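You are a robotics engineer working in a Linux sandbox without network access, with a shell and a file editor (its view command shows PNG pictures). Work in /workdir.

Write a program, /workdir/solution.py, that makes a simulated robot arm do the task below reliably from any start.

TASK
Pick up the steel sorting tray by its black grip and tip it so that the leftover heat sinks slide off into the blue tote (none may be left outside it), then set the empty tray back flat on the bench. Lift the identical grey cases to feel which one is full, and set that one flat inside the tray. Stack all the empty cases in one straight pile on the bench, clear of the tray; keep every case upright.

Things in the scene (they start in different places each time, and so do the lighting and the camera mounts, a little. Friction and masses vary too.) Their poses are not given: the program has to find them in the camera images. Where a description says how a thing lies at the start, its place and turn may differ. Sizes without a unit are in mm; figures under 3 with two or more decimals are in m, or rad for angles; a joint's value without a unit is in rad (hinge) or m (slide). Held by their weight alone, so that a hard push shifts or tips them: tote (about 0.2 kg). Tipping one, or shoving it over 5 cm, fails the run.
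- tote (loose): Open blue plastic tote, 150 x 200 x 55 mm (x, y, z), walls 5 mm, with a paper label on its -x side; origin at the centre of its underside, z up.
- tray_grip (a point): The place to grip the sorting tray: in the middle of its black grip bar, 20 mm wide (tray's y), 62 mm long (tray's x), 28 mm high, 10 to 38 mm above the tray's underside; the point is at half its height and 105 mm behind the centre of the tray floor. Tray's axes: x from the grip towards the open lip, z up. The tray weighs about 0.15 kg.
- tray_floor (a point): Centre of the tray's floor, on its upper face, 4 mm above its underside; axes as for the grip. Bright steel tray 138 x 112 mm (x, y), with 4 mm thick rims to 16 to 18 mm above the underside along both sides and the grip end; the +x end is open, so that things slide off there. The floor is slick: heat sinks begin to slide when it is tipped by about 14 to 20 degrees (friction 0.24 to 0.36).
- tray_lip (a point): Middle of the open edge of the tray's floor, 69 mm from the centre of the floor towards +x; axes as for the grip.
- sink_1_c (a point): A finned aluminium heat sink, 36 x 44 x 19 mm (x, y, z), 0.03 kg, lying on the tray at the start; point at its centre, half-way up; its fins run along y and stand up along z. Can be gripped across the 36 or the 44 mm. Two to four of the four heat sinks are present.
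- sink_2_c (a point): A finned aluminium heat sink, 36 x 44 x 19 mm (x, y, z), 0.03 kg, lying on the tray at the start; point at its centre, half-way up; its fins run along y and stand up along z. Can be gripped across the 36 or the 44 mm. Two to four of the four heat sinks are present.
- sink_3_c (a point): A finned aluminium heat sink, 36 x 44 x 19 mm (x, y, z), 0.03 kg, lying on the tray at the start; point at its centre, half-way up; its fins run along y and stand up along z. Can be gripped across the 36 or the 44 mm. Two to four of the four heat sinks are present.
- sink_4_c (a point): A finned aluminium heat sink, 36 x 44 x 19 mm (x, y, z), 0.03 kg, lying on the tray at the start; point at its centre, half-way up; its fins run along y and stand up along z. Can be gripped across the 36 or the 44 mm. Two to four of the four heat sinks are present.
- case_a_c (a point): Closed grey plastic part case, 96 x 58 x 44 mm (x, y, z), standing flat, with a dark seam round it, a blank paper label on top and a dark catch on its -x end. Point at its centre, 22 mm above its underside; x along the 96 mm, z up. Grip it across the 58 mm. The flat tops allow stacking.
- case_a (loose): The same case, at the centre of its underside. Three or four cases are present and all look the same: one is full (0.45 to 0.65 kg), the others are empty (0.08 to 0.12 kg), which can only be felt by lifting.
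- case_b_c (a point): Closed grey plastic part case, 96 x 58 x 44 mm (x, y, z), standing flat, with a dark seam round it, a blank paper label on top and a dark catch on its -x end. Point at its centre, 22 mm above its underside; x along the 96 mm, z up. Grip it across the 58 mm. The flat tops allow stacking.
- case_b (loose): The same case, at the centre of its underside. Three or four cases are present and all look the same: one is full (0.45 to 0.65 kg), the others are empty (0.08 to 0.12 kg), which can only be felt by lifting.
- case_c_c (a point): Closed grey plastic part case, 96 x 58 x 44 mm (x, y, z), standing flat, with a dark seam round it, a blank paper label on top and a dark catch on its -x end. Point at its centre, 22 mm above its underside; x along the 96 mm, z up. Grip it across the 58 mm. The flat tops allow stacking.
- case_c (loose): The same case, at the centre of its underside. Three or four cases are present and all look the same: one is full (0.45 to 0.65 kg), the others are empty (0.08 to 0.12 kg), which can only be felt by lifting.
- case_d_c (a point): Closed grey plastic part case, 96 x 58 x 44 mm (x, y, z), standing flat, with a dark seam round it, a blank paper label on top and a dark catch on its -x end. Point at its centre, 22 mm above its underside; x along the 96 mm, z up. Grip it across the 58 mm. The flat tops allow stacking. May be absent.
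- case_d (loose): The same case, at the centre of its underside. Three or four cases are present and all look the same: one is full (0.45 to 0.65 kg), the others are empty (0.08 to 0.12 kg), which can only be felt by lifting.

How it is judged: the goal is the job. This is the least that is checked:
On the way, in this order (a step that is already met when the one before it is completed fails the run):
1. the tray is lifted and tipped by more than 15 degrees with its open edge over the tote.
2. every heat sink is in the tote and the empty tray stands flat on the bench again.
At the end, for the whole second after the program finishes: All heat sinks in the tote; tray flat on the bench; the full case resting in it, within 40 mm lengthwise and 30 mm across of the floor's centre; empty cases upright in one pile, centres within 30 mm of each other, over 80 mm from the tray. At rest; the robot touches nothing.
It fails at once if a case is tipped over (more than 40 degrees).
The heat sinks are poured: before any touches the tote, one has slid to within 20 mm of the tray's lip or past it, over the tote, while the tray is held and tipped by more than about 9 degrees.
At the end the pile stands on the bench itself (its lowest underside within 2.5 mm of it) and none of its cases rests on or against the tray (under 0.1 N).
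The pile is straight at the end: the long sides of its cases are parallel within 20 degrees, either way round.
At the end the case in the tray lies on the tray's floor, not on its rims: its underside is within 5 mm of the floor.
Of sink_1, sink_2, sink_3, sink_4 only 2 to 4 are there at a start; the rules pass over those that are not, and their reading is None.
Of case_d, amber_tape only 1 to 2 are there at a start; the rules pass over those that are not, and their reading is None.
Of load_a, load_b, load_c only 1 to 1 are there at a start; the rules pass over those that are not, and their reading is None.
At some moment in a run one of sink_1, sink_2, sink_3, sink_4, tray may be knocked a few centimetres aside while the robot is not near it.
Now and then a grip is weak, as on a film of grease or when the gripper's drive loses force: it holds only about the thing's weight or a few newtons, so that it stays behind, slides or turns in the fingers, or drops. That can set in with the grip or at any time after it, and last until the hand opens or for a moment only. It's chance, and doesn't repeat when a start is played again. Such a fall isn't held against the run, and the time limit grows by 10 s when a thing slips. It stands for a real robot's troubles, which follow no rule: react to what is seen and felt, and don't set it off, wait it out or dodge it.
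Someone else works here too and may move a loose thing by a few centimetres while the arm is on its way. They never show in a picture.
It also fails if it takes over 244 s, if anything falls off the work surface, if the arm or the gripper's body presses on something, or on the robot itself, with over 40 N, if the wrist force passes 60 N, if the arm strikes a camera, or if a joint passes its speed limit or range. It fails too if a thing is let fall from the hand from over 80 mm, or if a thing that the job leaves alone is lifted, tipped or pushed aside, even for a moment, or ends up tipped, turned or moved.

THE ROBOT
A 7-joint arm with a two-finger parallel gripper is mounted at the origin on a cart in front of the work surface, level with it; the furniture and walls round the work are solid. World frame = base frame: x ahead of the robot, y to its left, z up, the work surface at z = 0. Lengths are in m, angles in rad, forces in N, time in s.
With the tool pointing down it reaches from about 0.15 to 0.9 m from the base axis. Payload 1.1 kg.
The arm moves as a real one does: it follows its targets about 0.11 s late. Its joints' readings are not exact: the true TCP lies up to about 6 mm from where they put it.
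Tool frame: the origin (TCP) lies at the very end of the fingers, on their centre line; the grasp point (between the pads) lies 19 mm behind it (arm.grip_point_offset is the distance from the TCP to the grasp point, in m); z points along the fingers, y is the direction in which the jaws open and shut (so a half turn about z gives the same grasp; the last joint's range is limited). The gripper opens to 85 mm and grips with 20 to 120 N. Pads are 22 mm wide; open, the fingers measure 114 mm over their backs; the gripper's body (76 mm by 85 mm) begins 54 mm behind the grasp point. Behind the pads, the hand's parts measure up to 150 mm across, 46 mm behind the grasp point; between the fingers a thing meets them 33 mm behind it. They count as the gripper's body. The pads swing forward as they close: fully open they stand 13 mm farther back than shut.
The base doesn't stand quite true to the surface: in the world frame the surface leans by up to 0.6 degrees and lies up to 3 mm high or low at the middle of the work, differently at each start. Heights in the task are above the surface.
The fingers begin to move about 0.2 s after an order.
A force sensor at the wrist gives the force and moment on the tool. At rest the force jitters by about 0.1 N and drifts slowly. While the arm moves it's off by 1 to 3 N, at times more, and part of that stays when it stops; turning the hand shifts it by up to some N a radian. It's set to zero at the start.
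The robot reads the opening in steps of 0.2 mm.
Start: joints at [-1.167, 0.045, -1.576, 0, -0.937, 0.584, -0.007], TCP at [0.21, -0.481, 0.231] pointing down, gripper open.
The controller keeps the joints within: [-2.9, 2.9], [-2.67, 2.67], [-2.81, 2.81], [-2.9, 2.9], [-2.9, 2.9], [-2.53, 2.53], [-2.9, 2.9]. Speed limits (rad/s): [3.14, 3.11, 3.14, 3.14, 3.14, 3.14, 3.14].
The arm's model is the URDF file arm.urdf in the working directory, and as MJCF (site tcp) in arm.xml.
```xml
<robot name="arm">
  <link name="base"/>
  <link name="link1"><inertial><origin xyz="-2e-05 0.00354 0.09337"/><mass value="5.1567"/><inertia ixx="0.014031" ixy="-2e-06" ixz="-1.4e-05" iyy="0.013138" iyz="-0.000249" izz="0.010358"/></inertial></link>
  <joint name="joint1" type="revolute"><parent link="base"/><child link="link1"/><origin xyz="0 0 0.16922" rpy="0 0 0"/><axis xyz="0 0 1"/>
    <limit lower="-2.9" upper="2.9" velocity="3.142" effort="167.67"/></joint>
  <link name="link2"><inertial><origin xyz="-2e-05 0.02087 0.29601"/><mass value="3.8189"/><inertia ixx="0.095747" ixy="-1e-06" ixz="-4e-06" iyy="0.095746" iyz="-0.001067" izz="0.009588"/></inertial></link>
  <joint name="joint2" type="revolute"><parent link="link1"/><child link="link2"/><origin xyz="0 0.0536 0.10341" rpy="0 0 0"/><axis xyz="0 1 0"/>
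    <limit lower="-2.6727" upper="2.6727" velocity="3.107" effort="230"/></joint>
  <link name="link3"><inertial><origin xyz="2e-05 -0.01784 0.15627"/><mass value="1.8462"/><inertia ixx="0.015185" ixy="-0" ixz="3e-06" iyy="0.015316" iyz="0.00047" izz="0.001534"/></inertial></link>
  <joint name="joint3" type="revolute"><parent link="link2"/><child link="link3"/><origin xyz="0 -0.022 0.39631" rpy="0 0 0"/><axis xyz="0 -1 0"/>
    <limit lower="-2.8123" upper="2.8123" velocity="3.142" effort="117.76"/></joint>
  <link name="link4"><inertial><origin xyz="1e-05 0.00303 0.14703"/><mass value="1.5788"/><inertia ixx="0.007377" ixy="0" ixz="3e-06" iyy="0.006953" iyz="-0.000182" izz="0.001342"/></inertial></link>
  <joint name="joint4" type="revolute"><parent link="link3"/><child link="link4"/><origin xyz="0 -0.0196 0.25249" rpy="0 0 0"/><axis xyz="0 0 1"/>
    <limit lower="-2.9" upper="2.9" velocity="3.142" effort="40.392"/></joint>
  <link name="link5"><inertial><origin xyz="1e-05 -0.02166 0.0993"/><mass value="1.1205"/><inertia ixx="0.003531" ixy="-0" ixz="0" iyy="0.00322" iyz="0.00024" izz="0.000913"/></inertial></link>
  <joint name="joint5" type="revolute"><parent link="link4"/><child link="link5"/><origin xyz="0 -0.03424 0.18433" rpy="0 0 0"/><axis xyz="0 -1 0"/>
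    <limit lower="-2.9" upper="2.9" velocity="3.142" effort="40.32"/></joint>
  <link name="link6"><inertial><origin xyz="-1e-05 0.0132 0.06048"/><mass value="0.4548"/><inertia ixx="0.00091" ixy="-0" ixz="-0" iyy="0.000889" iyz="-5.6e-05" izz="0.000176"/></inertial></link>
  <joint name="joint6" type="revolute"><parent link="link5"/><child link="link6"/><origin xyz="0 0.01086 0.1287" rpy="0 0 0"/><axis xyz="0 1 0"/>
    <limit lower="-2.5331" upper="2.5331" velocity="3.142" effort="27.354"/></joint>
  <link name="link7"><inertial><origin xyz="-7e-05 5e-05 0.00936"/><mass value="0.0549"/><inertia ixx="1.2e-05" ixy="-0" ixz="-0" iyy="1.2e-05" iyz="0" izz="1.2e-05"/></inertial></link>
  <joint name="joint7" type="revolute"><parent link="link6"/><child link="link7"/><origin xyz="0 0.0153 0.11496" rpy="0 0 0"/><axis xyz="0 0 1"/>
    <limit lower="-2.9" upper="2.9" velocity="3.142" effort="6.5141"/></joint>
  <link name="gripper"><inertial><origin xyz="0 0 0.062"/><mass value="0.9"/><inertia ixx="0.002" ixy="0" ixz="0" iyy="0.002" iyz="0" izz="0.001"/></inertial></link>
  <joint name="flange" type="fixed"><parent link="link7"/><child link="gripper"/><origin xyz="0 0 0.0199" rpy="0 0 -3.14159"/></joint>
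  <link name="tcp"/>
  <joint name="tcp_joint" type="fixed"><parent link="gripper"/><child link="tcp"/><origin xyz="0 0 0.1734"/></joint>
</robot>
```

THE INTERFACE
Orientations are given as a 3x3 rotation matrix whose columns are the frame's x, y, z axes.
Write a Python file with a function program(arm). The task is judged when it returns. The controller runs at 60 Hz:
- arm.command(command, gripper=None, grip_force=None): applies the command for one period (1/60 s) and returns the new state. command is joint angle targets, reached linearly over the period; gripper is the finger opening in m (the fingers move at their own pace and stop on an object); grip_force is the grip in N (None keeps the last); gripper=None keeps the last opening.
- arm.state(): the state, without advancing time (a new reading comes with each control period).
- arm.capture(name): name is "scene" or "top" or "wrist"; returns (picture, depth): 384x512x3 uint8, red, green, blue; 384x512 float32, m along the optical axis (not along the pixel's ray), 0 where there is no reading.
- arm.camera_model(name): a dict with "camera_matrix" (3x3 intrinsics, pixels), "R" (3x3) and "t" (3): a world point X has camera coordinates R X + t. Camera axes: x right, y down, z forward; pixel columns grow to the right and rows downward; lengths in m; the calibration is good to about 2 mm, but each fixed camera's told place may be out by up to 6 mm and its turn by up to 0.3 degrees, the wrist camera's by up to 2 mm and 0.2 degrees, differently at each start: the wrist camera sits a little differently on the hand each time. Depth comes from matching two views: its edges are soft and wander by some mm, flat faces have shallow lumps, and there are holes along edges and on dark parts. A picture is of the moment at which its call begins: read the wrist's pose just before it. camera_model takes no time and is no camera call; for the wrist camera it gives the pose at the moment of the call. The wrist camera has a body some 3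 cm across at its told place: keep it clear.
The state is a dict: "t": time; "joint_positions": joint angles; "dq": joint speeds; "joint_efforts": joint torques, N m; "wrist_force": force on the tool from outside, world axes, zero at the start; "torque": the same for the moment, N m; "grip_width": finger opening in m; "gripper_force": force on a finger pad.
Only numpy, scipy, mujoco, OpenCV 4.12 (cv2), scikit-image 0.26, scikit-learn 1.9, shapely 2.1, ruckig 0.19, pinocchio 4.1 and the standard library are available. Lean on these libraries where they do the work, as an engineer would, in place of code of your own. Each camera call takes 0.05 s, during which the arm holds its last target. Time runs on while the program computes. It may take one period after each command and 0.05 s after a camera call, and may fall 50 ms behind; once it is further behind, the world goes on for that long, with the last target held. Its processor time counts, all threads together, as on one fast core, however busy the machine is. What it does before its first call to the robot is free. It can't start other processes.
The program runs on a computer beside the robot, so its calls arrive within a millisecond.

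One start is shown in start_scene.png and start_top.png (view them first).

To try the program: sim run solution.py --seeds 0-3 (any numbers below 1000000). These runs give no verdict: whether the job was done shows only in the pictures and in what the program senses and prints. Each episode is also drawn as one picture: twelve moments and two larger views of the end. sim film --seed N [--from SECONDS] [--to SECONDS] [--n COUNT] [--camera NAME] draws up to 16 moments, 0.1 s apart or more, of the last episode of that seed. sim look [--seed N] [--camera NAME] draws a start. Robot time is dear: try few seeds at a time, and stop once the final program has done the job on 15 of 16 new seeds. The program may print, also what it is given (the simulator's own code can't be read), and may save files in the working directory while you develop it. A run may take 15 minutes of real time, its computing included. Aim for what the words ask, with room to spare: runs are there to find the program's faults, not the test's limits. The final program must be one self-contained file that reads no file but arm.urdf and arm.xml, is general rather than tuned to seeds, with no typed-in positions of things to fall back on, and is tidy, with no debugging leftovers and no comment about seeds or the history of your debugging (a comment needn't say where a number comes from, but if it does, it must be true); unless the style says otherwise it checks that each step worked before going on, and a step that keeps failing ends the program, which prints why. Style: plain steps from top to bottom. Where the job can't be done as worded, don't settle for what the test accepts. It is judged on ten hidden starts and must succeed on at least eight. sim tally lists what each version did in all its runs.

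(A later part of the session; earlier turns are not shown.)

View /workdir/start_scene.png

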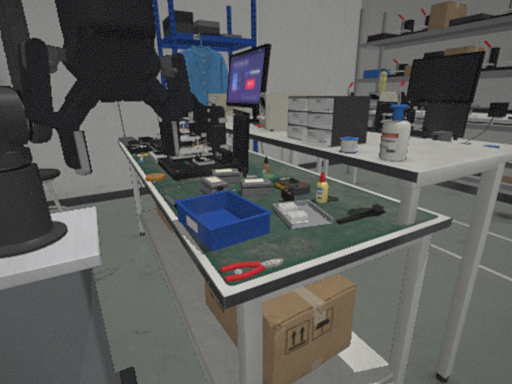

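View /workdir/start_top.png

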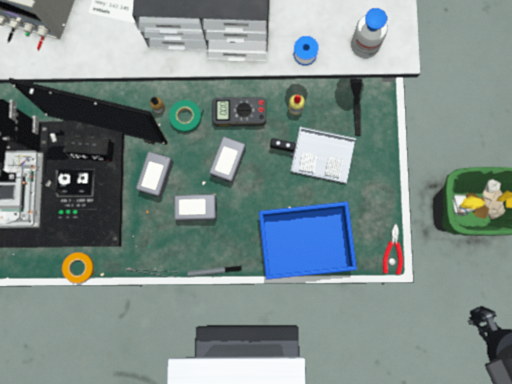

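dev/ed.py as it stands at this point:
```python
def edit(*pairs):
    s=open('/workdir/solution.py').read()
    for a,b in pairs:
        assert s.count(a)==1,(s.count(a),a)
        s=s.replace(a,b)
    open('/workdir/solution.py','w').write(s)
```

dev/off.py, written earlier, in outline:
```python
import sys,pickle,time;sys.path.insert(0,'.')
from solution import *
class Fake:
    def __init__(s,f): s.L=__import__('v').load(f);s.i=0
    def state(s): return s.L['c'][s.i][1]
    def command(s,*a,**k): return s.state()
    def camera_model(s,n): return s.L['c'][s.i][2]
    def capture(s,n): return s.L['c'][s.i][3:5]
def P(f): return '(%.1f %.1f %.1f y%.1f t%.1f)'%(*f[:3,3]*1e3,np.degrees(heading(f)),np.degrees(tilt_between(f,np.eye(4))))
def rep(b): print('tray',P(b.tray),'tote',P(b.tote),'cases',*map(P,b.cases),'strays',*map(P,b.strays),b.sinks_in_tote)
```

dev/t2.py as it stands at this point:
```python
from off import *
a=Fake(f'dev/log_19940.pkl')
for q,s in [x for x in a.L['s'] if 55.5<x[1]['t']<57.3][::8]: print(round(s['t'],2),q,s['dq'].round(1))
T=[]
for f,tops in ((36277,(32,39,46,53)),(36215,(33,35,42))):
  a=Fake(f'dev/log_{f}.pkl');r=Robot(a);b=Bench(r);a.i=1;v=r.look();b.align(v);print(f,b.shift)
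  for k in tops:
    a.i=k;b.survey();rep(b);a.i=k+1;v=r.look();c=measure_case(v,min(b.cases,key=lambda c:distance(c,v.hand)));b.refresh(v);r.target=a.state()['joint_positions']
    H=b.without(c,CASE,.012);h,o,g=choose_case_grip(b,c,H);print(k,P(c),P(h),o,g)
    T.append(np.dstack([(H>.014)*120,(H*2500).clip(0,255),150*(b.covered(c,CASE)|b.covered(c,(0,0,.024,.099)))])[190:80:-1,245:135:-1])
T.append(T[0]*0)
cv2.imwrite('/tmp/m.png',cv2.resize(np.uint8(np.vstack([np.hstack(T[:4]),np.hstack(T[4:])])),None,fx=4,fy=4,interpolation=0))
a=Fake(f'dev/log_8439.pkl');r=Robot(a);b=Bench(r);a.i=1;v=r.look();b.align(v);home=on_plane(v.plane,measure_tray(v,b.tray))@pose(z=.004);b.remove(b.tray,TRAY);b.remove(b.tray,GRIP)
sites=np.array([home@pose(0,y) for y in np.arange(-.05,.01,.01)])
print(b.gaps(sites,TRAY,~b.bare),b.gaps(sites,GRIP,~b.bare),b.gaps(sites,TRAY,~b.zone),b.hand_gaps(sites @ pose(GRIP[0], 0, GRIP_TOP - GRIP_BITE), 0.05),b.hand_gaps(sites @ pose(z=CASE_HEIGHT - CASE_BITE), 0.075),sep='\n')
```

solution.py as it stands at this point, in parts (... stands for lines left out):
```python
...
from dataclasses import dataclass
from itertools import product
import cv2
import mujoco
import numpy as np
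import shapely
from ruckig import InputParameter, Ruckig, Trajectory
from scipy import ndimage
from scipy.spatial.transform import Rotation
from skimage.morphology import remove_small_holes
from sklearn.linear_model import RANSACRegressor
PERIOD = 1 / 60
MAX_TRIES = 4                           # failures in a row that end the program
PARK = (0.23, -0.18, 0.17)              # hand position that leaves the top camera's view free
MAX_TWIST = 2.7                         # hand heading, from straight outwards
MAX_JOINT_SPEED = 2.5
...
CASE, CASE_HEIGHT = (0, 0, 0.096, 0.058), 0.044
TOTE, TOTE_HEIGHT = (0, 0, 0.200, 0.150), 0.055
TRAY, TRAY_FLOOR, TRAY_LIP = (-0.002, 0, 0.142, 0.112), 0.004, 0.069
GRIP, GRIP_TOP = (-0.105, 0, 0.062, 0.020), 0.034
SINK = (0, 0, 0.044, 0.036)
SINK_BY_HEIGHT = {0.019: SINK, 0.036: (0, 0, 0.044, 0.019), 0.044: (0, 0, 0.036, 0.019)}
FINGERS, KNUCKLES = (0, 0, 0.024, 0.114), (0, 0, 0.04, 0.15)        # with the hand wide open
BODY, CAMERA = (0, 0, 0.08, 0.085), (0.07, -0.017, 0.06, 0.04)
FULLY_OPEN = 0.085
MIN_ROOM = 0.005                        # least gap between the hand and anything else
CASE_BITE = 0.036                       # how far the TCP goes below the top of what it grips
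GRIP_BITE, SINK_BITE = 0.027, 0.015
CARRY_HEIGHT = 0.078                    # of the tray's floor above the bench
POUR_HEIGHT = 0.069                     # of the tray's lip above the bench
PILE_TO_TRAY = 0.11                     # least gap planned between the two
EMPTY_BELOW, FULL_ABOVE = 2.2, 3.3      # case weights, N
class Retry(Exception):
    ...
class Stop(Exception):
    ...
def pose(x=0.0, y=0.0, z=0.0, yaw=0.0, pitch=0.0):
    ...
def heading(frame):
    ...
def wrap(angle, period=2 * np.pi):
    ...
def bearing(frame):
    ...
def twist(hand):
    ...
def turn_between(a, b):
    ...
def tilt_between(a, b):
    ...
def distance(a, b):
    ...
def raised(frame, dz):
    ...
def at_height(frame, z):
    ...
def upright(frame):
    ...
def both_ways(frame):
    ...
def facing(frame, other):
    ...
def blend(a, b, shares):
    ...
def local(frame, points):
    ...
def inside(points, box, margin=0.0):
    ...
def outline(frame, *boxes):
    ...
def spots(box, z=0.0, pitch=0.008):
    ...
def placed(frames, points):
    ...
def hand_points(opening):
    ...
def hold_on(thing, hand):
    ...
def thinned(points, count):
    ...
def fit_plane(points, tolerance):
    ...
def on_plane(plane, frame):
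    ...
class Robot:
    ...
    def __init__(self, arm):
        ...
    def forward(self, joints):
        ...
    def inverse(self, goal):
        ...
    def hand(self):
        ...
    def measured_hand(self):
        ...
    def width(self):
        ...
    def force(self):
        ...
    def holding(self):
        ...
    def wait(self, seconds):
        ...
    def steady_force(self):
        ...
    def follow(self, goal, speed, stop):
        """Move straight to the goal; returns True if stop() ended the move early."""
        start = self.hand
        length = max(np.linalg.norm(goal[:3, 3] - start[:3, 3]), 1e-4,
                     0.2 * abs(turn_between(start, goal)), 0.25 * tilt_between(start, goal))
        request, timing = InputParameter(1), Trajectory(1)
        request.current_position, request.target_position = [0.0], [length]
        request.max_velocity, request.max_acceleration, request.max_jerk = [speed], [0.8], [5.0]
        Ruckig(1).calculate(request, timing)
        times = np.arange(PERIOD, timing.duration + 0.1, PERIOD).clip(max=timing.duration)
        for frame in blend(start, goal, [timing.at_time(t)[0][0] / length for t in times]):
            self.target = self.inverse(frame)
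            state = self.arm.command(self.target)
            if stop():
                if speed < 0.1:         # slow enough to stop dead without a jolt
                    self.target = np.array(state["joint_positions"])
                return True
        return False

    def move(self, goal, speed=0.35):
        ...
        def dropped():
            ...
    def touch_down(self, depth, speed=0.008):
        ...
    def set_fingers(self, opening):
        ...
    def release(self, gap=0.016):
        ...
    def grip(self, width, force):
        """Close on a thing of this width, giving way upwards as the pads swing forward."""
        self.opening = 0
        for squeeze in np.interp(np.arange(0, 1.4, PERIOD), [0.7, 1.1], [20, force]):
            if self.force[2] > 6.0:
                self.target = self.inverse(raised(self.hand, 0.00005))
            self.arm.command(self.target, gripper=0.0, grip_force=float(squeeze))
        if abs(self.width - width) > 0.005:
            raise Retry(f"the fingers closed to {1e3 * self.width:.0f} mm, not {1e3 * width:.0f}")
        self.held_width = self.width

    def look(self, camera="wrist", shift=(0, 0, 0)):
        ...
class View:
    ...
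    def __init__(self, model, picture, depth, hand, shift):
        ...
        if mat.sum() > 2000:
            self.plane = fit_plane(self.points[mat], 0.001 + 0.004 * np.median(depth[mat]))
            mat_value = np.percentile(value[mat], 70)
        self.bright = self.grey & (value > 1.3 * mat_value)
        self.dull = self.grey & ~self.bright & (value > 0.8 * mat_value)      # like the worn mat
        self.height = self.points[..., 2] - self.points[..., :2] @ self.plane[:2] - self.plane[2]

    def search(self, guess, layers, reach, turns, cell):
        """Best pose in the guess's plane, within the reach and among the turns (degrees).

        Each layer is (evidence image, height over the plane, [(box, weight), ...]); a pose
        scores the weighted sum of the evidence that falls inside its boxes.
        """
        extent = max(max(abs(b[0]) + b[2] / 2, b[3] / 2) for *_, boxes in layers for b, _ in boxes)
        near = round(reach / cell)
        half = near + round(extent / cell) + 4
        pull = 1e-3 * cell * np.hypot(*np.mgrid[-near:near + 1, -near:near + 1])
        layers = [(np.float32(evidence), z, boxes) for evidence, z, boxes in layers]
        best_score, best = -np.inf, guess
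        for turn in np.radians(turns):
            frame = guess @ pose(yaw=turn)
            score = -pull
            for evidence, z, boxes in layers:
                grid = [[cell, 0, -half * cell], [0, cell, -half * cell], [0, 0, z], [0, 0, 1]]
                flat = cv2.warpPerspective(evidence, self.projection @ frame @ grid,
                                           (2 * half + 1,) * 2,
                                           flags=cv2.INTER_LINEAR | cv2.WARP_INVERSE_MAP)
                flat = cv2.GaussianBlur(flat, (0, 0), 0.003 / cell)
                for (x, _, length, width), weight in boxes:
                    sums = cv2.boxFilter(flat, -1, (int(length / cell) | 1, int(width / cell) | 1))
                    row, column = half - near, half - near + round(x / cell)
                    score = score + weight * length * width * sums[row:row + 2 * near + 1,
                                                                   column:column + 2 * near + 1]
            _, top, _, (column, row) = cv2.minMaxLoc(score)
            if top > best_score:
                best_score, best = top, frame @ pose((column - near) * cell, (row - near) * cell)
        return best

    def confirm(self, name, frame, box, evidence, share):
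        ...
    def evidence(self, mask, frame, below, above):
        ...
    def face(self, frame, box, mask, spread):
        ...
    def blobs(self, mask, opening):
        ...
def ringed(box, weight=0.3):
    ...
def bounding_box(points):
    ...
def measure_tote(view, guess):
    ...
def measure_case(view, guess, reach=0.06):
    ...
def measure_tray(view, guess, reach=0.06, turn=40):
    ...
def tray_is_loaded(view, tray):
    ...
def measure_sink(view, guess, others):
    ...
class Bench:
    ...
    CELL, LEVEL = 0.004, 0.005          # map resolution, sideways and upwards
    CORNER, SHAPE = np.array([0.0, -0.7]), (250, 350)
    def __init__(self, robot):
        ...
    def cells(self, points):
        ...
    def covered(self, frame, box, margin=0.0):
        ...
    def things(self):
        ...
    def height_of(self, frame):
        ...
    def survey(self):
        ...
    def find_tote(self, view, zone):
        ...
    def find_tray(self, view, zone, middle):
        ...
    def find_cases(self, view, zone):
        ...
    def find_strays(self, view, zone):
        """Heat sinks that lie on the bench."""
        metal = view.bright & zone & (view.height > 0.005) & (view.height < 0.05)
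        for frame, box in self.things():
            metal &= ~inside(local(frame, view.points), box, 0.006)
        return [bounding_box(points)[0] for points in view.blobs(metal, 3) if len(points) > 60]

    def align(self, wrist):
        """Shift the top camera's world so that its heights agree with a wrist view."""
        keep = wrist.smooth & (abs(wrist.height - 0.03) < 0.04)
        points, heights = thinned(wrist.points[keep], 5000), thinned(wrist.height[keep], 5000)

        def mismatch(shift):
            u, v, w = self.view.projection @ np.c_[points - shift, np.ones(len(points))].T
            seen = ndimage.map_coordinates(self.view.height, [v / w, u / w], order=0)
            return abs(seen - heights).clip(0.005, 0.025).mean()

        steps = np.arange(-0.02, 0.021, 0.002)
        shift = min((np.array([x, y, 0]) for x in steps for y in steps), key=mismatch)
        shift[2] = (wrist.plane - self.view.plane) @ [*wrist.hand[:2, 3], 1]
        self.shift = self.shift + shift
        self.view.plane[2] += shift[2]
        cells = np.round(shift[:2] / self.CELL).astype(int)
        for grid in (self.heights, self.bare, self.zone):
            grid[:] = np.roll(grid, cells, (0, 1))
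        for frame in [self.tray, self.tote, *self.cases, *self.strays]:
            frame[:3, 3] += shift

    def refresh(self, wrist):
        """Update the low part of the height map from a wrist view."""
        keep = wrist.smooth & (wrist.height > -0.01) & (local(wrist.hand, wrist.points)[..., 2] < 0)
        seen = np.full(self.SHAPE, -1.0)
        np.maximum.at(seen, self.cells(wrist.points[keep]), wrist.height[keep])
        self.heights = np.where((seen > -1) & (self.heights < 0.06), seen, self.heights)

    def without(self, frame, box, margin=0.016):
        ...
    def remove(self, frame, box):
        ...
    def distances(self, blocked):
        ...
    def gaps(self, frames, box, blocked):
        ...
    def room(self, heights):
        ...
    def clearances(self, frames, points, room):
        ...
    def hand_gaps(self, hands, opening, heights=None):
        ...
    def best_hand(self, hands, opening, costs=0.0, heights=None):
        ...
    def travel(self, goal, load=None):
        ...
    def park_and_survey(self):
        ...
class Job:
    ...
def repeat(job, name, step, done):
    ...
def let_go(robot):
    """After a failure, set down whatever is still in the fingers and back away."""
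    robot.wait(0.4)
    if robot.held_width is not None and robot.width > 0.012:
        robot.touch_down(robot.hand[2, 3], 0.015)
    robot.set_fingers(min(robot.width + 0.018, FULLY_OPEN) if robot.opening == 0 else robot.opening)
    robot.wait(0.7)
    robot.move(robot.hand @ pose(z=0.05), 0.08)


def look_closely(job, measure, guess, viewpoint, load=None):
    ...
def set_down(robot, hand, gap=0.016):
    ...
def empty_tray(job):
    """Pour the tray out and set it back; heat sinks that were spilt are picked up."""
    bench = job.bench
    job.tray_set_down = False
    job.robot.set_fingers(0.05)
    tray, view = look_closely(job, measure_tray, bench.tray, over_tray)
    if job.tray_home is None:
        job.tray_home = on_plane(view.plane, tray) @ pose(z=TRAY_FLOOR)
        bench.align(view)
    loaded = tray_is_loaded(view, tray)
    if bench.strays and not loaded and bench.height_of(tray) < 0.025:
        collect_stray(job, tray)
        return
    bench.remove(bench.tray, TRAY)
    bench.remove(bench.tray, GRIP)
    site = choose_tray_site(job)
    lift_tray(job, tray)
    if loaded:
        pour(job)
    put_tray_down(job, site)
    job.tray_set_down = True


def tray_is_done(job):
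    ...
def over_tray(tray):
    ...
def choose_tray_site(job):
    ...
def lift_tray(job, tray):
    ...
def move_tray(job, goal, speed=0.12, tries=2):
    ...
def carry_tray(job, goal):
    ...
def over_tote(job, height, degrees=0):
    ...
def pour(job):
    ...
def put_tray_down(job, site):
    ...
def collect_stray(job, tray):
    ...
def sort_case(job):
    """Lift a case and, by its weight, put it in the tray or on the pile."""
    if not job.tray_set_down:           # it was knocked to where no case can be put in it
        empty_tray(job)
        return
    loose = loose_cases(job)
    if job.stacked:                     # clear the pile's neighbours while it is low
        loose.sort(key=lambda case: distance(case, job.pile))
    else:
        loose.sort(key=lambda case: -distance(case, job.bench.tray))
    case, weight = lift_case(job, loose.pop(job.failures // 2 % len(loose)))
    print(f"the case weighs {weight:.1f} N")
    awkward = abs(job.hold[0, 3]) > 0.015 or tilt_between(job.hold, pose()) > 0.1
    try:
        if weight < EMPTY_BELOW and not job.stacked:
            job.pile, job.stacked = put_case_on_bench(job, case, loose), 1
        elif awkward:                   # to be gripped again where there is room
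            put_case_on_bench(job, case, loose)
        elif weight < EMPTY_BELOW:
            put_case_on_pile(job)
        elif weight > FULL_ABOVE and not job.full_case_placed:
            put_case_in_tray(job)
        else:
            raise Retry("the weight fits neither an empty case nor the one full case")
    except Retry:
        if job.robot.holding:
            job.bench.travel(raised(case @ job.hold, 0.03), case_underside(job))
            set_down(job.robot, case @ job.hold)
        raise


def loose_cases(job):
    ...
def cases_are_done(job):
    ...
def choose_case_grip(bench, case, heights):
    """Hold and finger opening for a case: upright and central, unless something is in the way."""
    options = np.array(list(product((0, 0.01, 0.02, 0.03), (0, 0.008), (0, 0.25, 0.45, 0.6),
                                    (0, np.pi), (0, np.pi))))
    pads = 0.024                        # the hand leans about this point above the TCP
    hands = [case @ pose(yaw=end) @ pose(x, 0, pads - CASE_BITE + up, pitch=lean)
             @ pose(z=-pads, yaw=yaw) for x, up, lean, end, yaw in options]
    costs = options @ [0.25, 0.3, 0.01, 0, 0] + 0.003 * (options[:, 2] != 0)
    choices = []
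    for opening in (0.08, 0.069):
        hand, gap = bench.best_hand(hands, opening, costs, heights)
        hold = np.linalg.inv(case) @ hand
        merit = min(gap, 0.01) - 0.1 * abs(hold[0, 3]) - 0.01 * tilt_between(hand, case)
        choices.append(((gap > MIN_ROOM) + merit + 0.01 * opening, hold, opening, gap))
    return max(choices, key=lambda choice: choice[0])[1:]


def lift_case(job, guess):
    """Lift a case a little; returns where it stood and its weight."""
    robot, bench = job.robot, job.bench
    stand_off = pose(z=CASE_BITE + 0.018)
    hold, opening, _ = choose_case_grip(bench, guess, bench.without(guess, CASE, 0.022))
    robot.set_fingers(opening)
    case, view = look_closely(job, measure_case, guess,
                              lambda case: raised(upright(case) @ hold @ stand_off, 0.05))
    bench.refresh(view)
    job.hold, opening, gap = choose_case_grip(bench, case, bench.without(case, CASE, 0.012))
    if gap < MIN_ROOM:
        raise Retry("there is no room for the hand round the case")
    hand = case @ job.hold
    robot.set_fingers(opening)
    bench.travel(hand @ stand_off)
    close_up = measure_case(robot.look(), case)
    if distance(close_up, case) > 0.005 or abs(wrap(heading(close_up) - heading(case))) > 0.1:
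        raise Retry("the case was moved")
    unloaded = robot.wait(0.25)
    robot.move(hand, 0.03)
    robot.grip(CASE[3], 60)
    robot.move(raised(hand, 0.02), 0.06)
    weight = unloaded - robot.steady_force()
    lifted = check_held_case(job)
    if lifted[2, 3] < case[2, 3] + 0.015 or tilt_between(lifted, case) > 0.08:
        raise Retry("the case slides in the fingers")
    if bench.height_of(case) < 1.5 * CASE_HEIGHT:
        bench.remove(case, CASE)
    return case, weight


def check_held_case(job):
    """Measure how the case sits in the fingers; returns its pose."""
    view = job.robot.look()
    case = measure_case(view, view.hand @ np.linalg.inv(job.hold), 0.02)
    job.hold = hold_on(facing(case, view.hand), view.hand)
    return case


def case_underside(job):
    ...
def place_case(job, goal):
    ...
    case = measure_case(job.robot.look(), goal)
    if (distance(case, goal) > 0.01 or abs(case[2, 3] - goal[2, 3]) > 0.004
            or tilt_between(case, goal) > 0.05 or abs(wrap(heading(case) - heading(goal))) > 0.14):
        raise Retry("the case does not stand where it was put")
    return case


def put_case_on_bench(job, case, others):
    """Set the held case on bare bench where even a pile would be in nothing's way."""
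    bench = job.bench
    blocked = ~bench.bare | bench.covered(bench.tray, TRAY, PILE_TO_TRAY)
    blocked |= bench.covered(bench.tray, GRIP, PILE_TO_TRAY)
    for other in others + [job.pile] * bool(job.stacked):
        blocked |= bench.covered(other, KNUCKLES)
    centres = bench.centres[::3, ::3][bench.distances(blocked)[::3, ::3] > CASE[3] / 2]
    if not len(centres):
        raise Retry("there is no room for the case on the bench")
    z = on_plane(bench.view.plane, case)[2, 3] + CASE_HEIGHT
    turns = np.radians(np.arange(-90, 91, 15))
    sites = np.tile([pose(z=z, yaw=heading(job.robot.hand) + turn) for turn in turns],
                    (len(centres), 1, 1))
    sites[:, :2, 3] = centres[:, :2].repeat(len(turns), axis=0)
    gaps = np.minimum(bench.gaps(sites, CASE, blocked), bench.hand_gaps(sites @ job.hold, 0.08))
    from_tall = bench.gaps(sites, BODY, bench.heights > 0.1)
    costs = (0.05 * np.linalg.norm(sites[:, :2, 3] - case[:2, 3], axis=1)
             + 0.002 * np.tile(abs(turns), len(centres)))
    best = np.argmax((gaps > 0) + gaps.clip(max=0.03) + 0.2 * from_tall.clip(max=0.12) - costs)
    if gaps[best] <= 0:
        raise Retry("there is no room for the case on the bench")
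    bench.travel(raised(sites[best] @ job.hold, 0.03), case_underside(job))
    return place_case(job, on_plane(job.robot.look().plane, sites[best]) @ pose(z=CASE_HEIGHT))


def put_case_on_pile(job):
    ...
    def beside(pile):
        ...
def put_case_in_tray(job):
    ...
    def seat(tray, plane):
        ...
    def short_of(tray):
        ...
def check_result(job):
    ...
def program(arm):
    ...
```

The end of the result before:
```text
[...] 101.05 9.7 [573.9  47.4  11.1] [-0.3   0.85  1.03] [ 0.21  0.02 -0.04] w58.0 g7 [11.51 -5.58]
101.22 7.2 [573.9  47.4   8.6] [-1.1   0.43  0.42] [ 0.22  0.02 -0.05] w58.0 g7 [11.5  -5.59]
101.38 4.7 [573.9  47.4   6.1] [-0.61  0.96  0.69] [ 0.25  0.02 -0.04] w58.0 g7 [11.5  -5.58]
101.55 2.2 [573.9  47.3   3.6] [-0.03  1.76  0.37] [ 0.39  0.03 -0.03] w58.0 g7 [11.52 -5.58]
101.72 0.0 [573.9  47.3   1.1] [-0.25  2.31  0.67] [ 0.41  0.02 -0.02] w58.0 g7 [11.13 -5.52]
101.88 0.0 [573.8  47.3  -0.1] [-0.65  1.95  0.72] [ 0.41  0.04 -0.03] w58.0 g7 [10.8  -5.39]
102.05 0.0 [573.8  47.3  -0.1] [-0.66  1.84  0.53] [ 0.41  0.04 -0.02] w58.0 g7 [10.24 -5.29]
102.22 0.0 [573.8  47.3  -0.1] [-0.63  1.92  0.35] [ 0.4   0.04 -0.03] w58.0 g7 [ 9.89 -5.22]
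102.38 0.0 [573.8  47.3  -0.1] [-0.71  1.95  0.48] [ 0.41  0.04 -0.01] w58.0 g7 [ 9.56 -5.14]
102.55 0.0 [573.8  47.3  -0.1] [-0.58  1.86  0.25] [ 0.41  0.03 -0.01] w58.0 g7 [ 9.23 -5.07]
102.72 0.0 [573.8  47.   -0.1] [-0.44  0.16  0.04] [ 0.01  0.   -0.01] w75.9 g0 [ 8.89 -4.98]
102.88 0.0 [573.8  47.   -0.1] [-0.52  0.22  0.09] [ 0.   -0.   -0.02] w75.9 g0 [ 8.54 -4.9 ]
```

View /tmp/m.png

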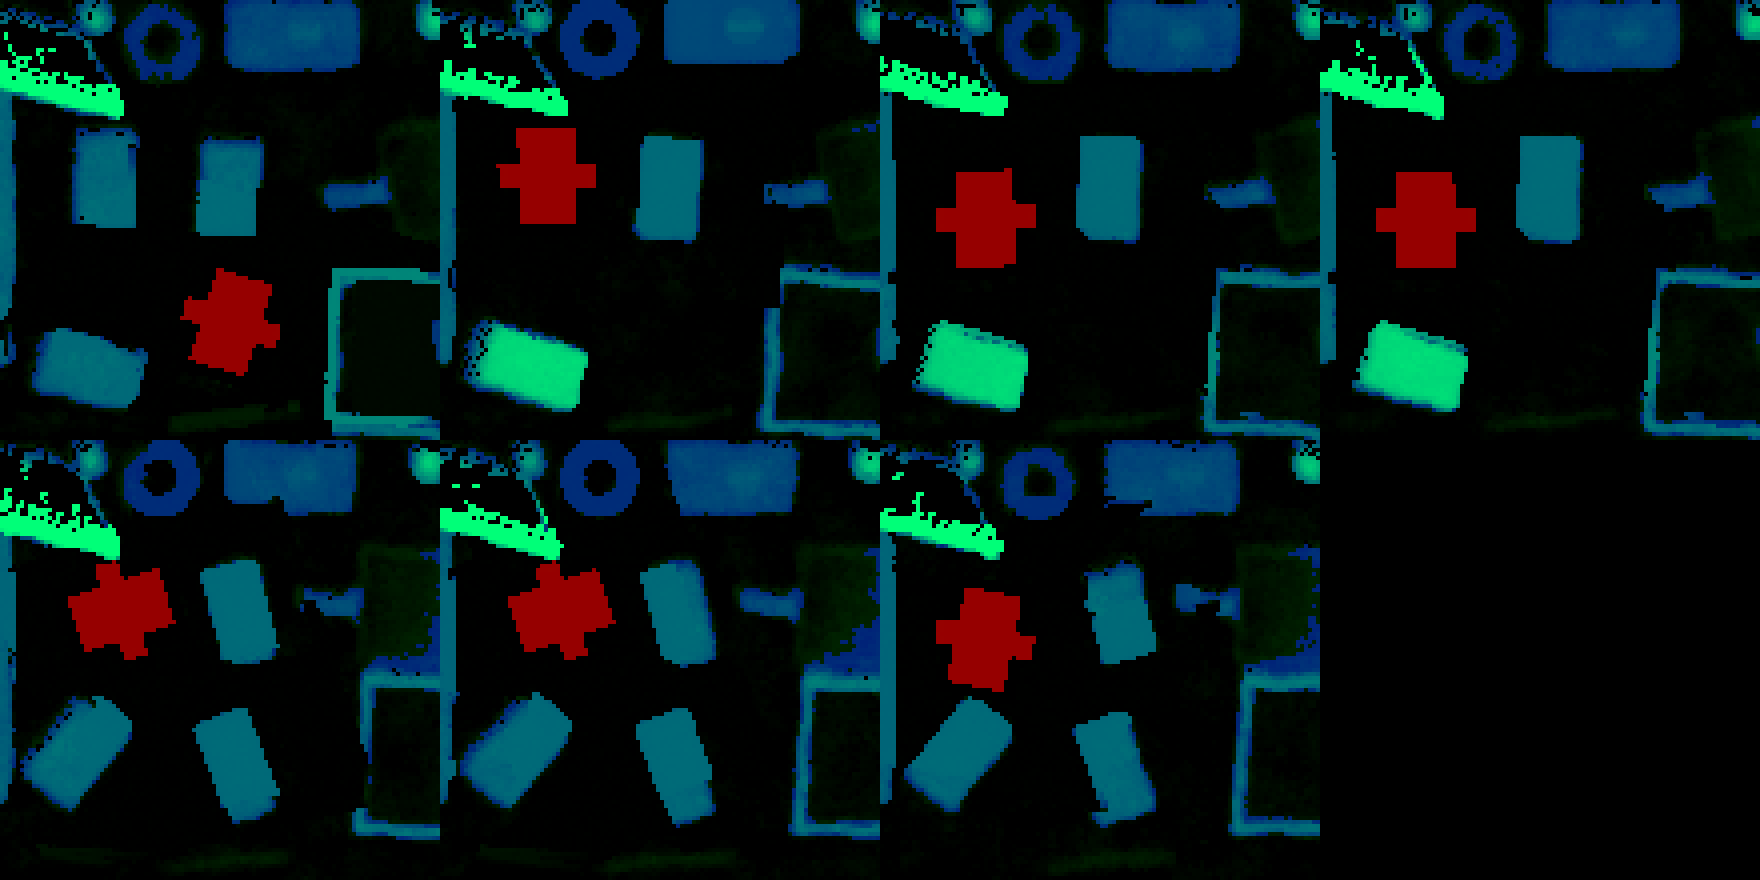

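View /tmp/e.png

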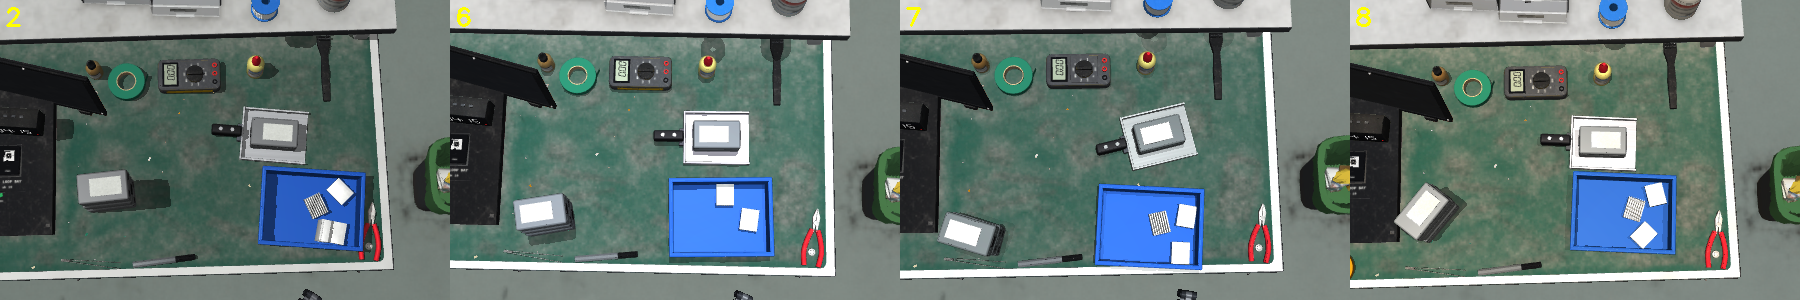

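```bash
cd /workdir/dev; python3 - <<'E'
from ed import edit
edit(
("""        length = max(np.linalg.norm(goal[:3, 3] - start[:3, 3]), 1e-4,
                     0.2 * abs(turn_between(start, goal)), 0.25 * tilt_between(start, goal))
""","""        length = np.linalg.norm([*goal[:3, 3] - start[:3, 3], 0.22 * turn_between(start, goal),
                                 0.2 * tilt_between(start, goal), 1e-4])
"""),
("        self.held_width = self.width\n","""        if self.arm.state()["gripper_force"] < 0.4 * force:
            raise Retry("the grip is weak")
        self.held_width = self.width
"""),
("def align(self, wrist):","def align(self, wrist, reach):"),
("keep = wrist.smooth & (abs(wrist.height - 0.03) < 0.04)","keep = wrist.surfaces()"),
("steps = np.arange(-0.02, 0.021, 0.002)","steps = np.arange(-reach, reach + 0.001, 0.002)"),
(".clip(0.005, 0.025).mean()",".clip(0.005, 0.025).mean() + 0.002 * np.linalg.norm(shift)"),
("""        self.shift = self.shift + shift
        self.view.plane[2] += shift[2]
        cells = np.round(shift[:2] / self.CELL).astype(int)
""","""        cells = np.round((self.shift + shift) / self.CELL) - np.round(self.shift / self.CELL)
        self.shift = self.shift + shift
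        self.view.plane[2] += shift[2]
"""),
("np.roll(grid, cells, (0, 1))","np.roll(grid, cells[:2].astype(int), (0, 1))"),
("keep = wrist.smooth & (wrist.height > -0.01) & (local(wrist.hand, wrist.points)[..., 2] < 0)","self.align(wrist, 0.01)\n        keep = wrist.surfaces()"),
('"""Update the low part of the height map from a wrist view."""','"""Correct the height map near the hand from a wrist view."""'),
("""np.where((seen > -1) & (self.heights < 0.06), seen, self.heights)""","""np.where((seen > -1) & (self.heights < 0.06), seen,
                                np.maximum(seen, self.heights))"""),
("    def search(self",'''    def surfaces(self):
        """The pixels that show the bench and what is on it, without depth edges and the hand."""
        points = local(self.hand, self.points)
        hand = inside(points, KNUCKLES, 0.015) & (points[..., 2] > -0.005)
        return self.smooth & (self.height > -0.01) & ~ndimage.maximum_filter(hand, 9)

    def search(self'''),
("        bench.align(view)\n","    bench.align(view, 0.02)\n"),
("0.003 * (options[:, 2] != 0)","0.005 * (options[:, [0, 2]].sum(axis=1) > 0.015)"),
("job.failures // 2 % len(loose)","job.failures % len(loose)"),
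("robot.touch_down(robot.hand[2, 3], 0.015)","robot.touch_down(robot.hand[2, 3] - 0.002, 0.015)"),
("put_case_on_bench(job, case, loose), 1","put_case_on_bench(job, case, loose, PILE_TO_TRAY), 1"),
("            put_case_on_bench(job, case, loose)\n","            put_case_on_bench(job, case, loose, 0.0)\n"),
("def put_case_on_bench(job, case, others):","def put_case_on_bench(job, case, others, from_tray):"),
("bench.tray, TRAY, PILE_TO_TRAY)","bench.tray, TRAY, from_tray)"),("bench.tray, GRIP, PILE_TO_TRAY)","bench.tray, GRIP, from_tray)"),
("""    gaps = np.minimum(bench.gaps(sites, CASE, blocked), bench.hand_gaps(sites @ job.hold, 0.08))
""","""    sites = sites[np.argsort(-bench.gaps(sites, CASE, blocked))[:1500]]
    regrips = [bench.hand_gaps(sites @ hold, 0.08) for hold in both_ways(pose(z=-CASE_BITE))]
    gaps = np.min([bench.gaps(sites, CASE, blocked), bench.hand_gaps(sites @ job.hold, 0.08),
                   np.maximum(*regrips)], axis=0)
"""),
("+ 0.002 * np.tile(abs(turns), len(centres)))","- 0.003 * sites[:, :3, 1] @ job.robot.hand[:3, 1])"),
("gaps.clip(max=0.03) + 0.2","gaps.clip(max=0.04) + 0.2"),
# keep the case's frame the same way round as the hand
("""    hand = case @ job.hold
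    robot.set_fingers(opening)
""","""    hand = case @ job.hold
    case = facing(case, hand)
    job.hold = np.linalg.inv(case) @ hand
    robot.set_fingers(opening)
"""),
("hold_on(facing(case, view.hand), view.hand)","hold_on(case, view.hand)"),
)
E
cd ..; cat > dev/t2.py <<'E'
from off import *
for f in (36277,36215,19940,9316):
  a=Fake(f'dev/log_{f}.pkl');r=Robot(a);b=Bench(r);a.i=1;v=r.look();b.align(v,.02);print(f,b.shift,(measure_tray(v,b.tray)-b.tray)[:3,3])
  C=a.L['c']
  for k in range(20,len(C)-1):
    if C[k][0]!='top' or C[k+1][0]=='top':continue
    a.i=k;b.survey();a.i=k+1;v=r.look();g=min(b.cases,key=lambda c:distance(c,v.hand));c=measure_case(v,g);b.refresh(v);r.target=a.state()['joint_positions']
    h,o,gap=choose_case_grip(b,c,b.without(c,CASE,.012));print(k,b.shift,(c-g)[:3,3],P(c),P(h),o,gap)
E
python3 dev/t2.py
```

```text
36277 [-0.01    0.002  -0.0028] [ 0.0056 -0.0019 -0.0008]
25 [-0.004  -0.     -0.0022] [-0.001   0.0001  0.0005] (445.4 171.3 44.0 y91.0 t0.3) (0.0 0.0 -36.0 y180.0 t0.0) 0.08 0.0367876
32 [-0.006   0.002  -0.0013] [ 0.0023 -0.0011 -0.0001] (441.1 52.8 43.1 y162.3 t0.4) (0.0 -0.0 -36.0 y180.0 t0.0) 0.08 0.024
39 [-0.006  -0.     -0.0037] [0.003  0.002  0.0009] (587.6 176.3 43.6 y1.5 t0.3) (10.4 0.0 -33.6 y-0.0 t25.8) 0.08 0.020000001
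46 [-0.006  -0.     -0.0029] [ 0.006   0.002  -0.0005] (545.6 178.6 44.1 y1.1 t0.2) (-10.0 0.0 -36.0 y-0.0 t0.0) 0.08 0.016
53 [-0.006 -0.    -0.003] [0.004  0.002  0.0008] (543.6 178.1 44.0 y1.4 t0.4) (-10.0 0.0 -36.0 y-0.0 t0.0) 0.08 0.020000001
60 [-0.008  0.002 -0.003] [ 0.0052 -0.0003  0.0014] (578.4 55.1 43.2 y-2.9 t0.6) (0.0 0.0 -36.0 y0.0 t0.0) 0.08 0.040000003
36215 [-0.01    0.006  -0.0067] [ 0.0094 -0.004  -0.0016]
26 [-0.002   0.002  -0.0065] [ 0.002   0.002  -0.0019] (453.7 166.4 41.4 y155.4 t1.0) (0.0 0.0 -36.0 y180.0 t0.0) 0.08 0.0295752
33 [-0.002   0.002  -0.0063] [-0.      0.0032  0.0009] (593.5 163.7 41.6 y109.1 t1.1) (19.6 0.0 -25.6 y180.0 t25.8) 0.08 0.0112000005
35 [-0.002   0.002  -0.0069] [0.0016 0.0016 0.0008] (593.1 162.6 41.0 y109.5 t1.0) (19.6 0.0 -25.6 y180.0 t25.8) 0.08 0.0112000005
42 [-0.006  -0.     -0.0071] [0.0012 0.0035 0.001 ] (564.8 179.5 40.6 y169.9 t0.5) (-0.0 -0.0 -36.0 y-0.0 t0.0) 0.08 0.036000002
49 [-0.004   0.002  -0.0063] [0.0029 0.002  0.0013] (440.7 49.3 41.7 y19.8 t0.8) (0.0 0.0 -36.0 y0.0 t0.0) 0.08 0.048
56 [-0.002   0.004  -0.0066] [ 0.0023  0.002  -0.0012] (593.0 44.5 40.6 y14.4 t1.2) (0.0 -0.0 -36.0 y-0.0 t0.0) 0.069 0.0127876
19940 [-0.01  -0.    -0.007] [ 0.001  -0.0003 -0.0022]
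25 [-0.01   -0.002  -0.0069] [ 0.0039  0.003  -0.001 ] (449.6 174.8 42.1 y14.3 t0.6) (-0.0 0.0 -36.0 y0.0 t0.0) 0.08 0.040000003
33 [-0.01   -0.     -0.0075] [ 0.001  -0.0019  0.0013] (612.6 148.2 41.6 y97.3 t0.6) (-19.6 0.0 -33.6 y180.0 t25.8) 0.08 0.016
40 [-0.01   -0.     -0.0071] [0.0022 0.0005 0.0017] (552.7 28.8 41.0 y-12.6 t0.7) (0.0 -0.0 -36.0 y-0.0 t0.0) 0.069 0.0087876
47 [-0.01    0.002  -0.0063] [ 0.0051 -0.0016 -0.0016] (500.7 -51.1 40.5 y171.9 t0.6) (-0.0 0.0 -36.0 y180.0 t0.0) 0.08 0.024787601
9316 [-0.006   0.002  -0.0022] [ 0.0015  0.0017 -0.0001]
23 [-0.006   0.002  -0.0006] [ 0.0025 -0.0026 -0.0002] (434.5 163.9 46.6 y102.0 t1.0) (-0.0 -0.0 -36.0 y180.0 t0.0) 0.08 0.048
30 [-0.006   0.002  -0.0013] [ 0.0019 -0.0011  0.0012] (567.6 175.0 45.1 y89.5 t0.9) (0.0 -0.0 -36.0 y180.0 t0.0) 0.069 0.012
37 [-0.004  -0.     -0.0004] [-0.0029 -0.0001 -0.0011] (425.3 16.5 46.5 y95.3 t1.0) (0.0 0.0 -36.0 y180.0 t0.0) 0.08 0.0423628
44 [-0.01    0.002  -0.0013] [ 0.0109  0.0021 -0.0012] (574.6 47.3 44.9 y4.0 t1.3) (-0.0 -0.0 -36.0 y0.0 t0.0) 0.08 0.0303628
48 [-0.01    0.002  -0.0014] [ 0.0089  0.0012 -0.0019] (575.2 46.3 44.9 y5.2 t1.2) (0.0 -0.0 -36.0 y0.0 t0.0) 0.08 0.0319628
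```

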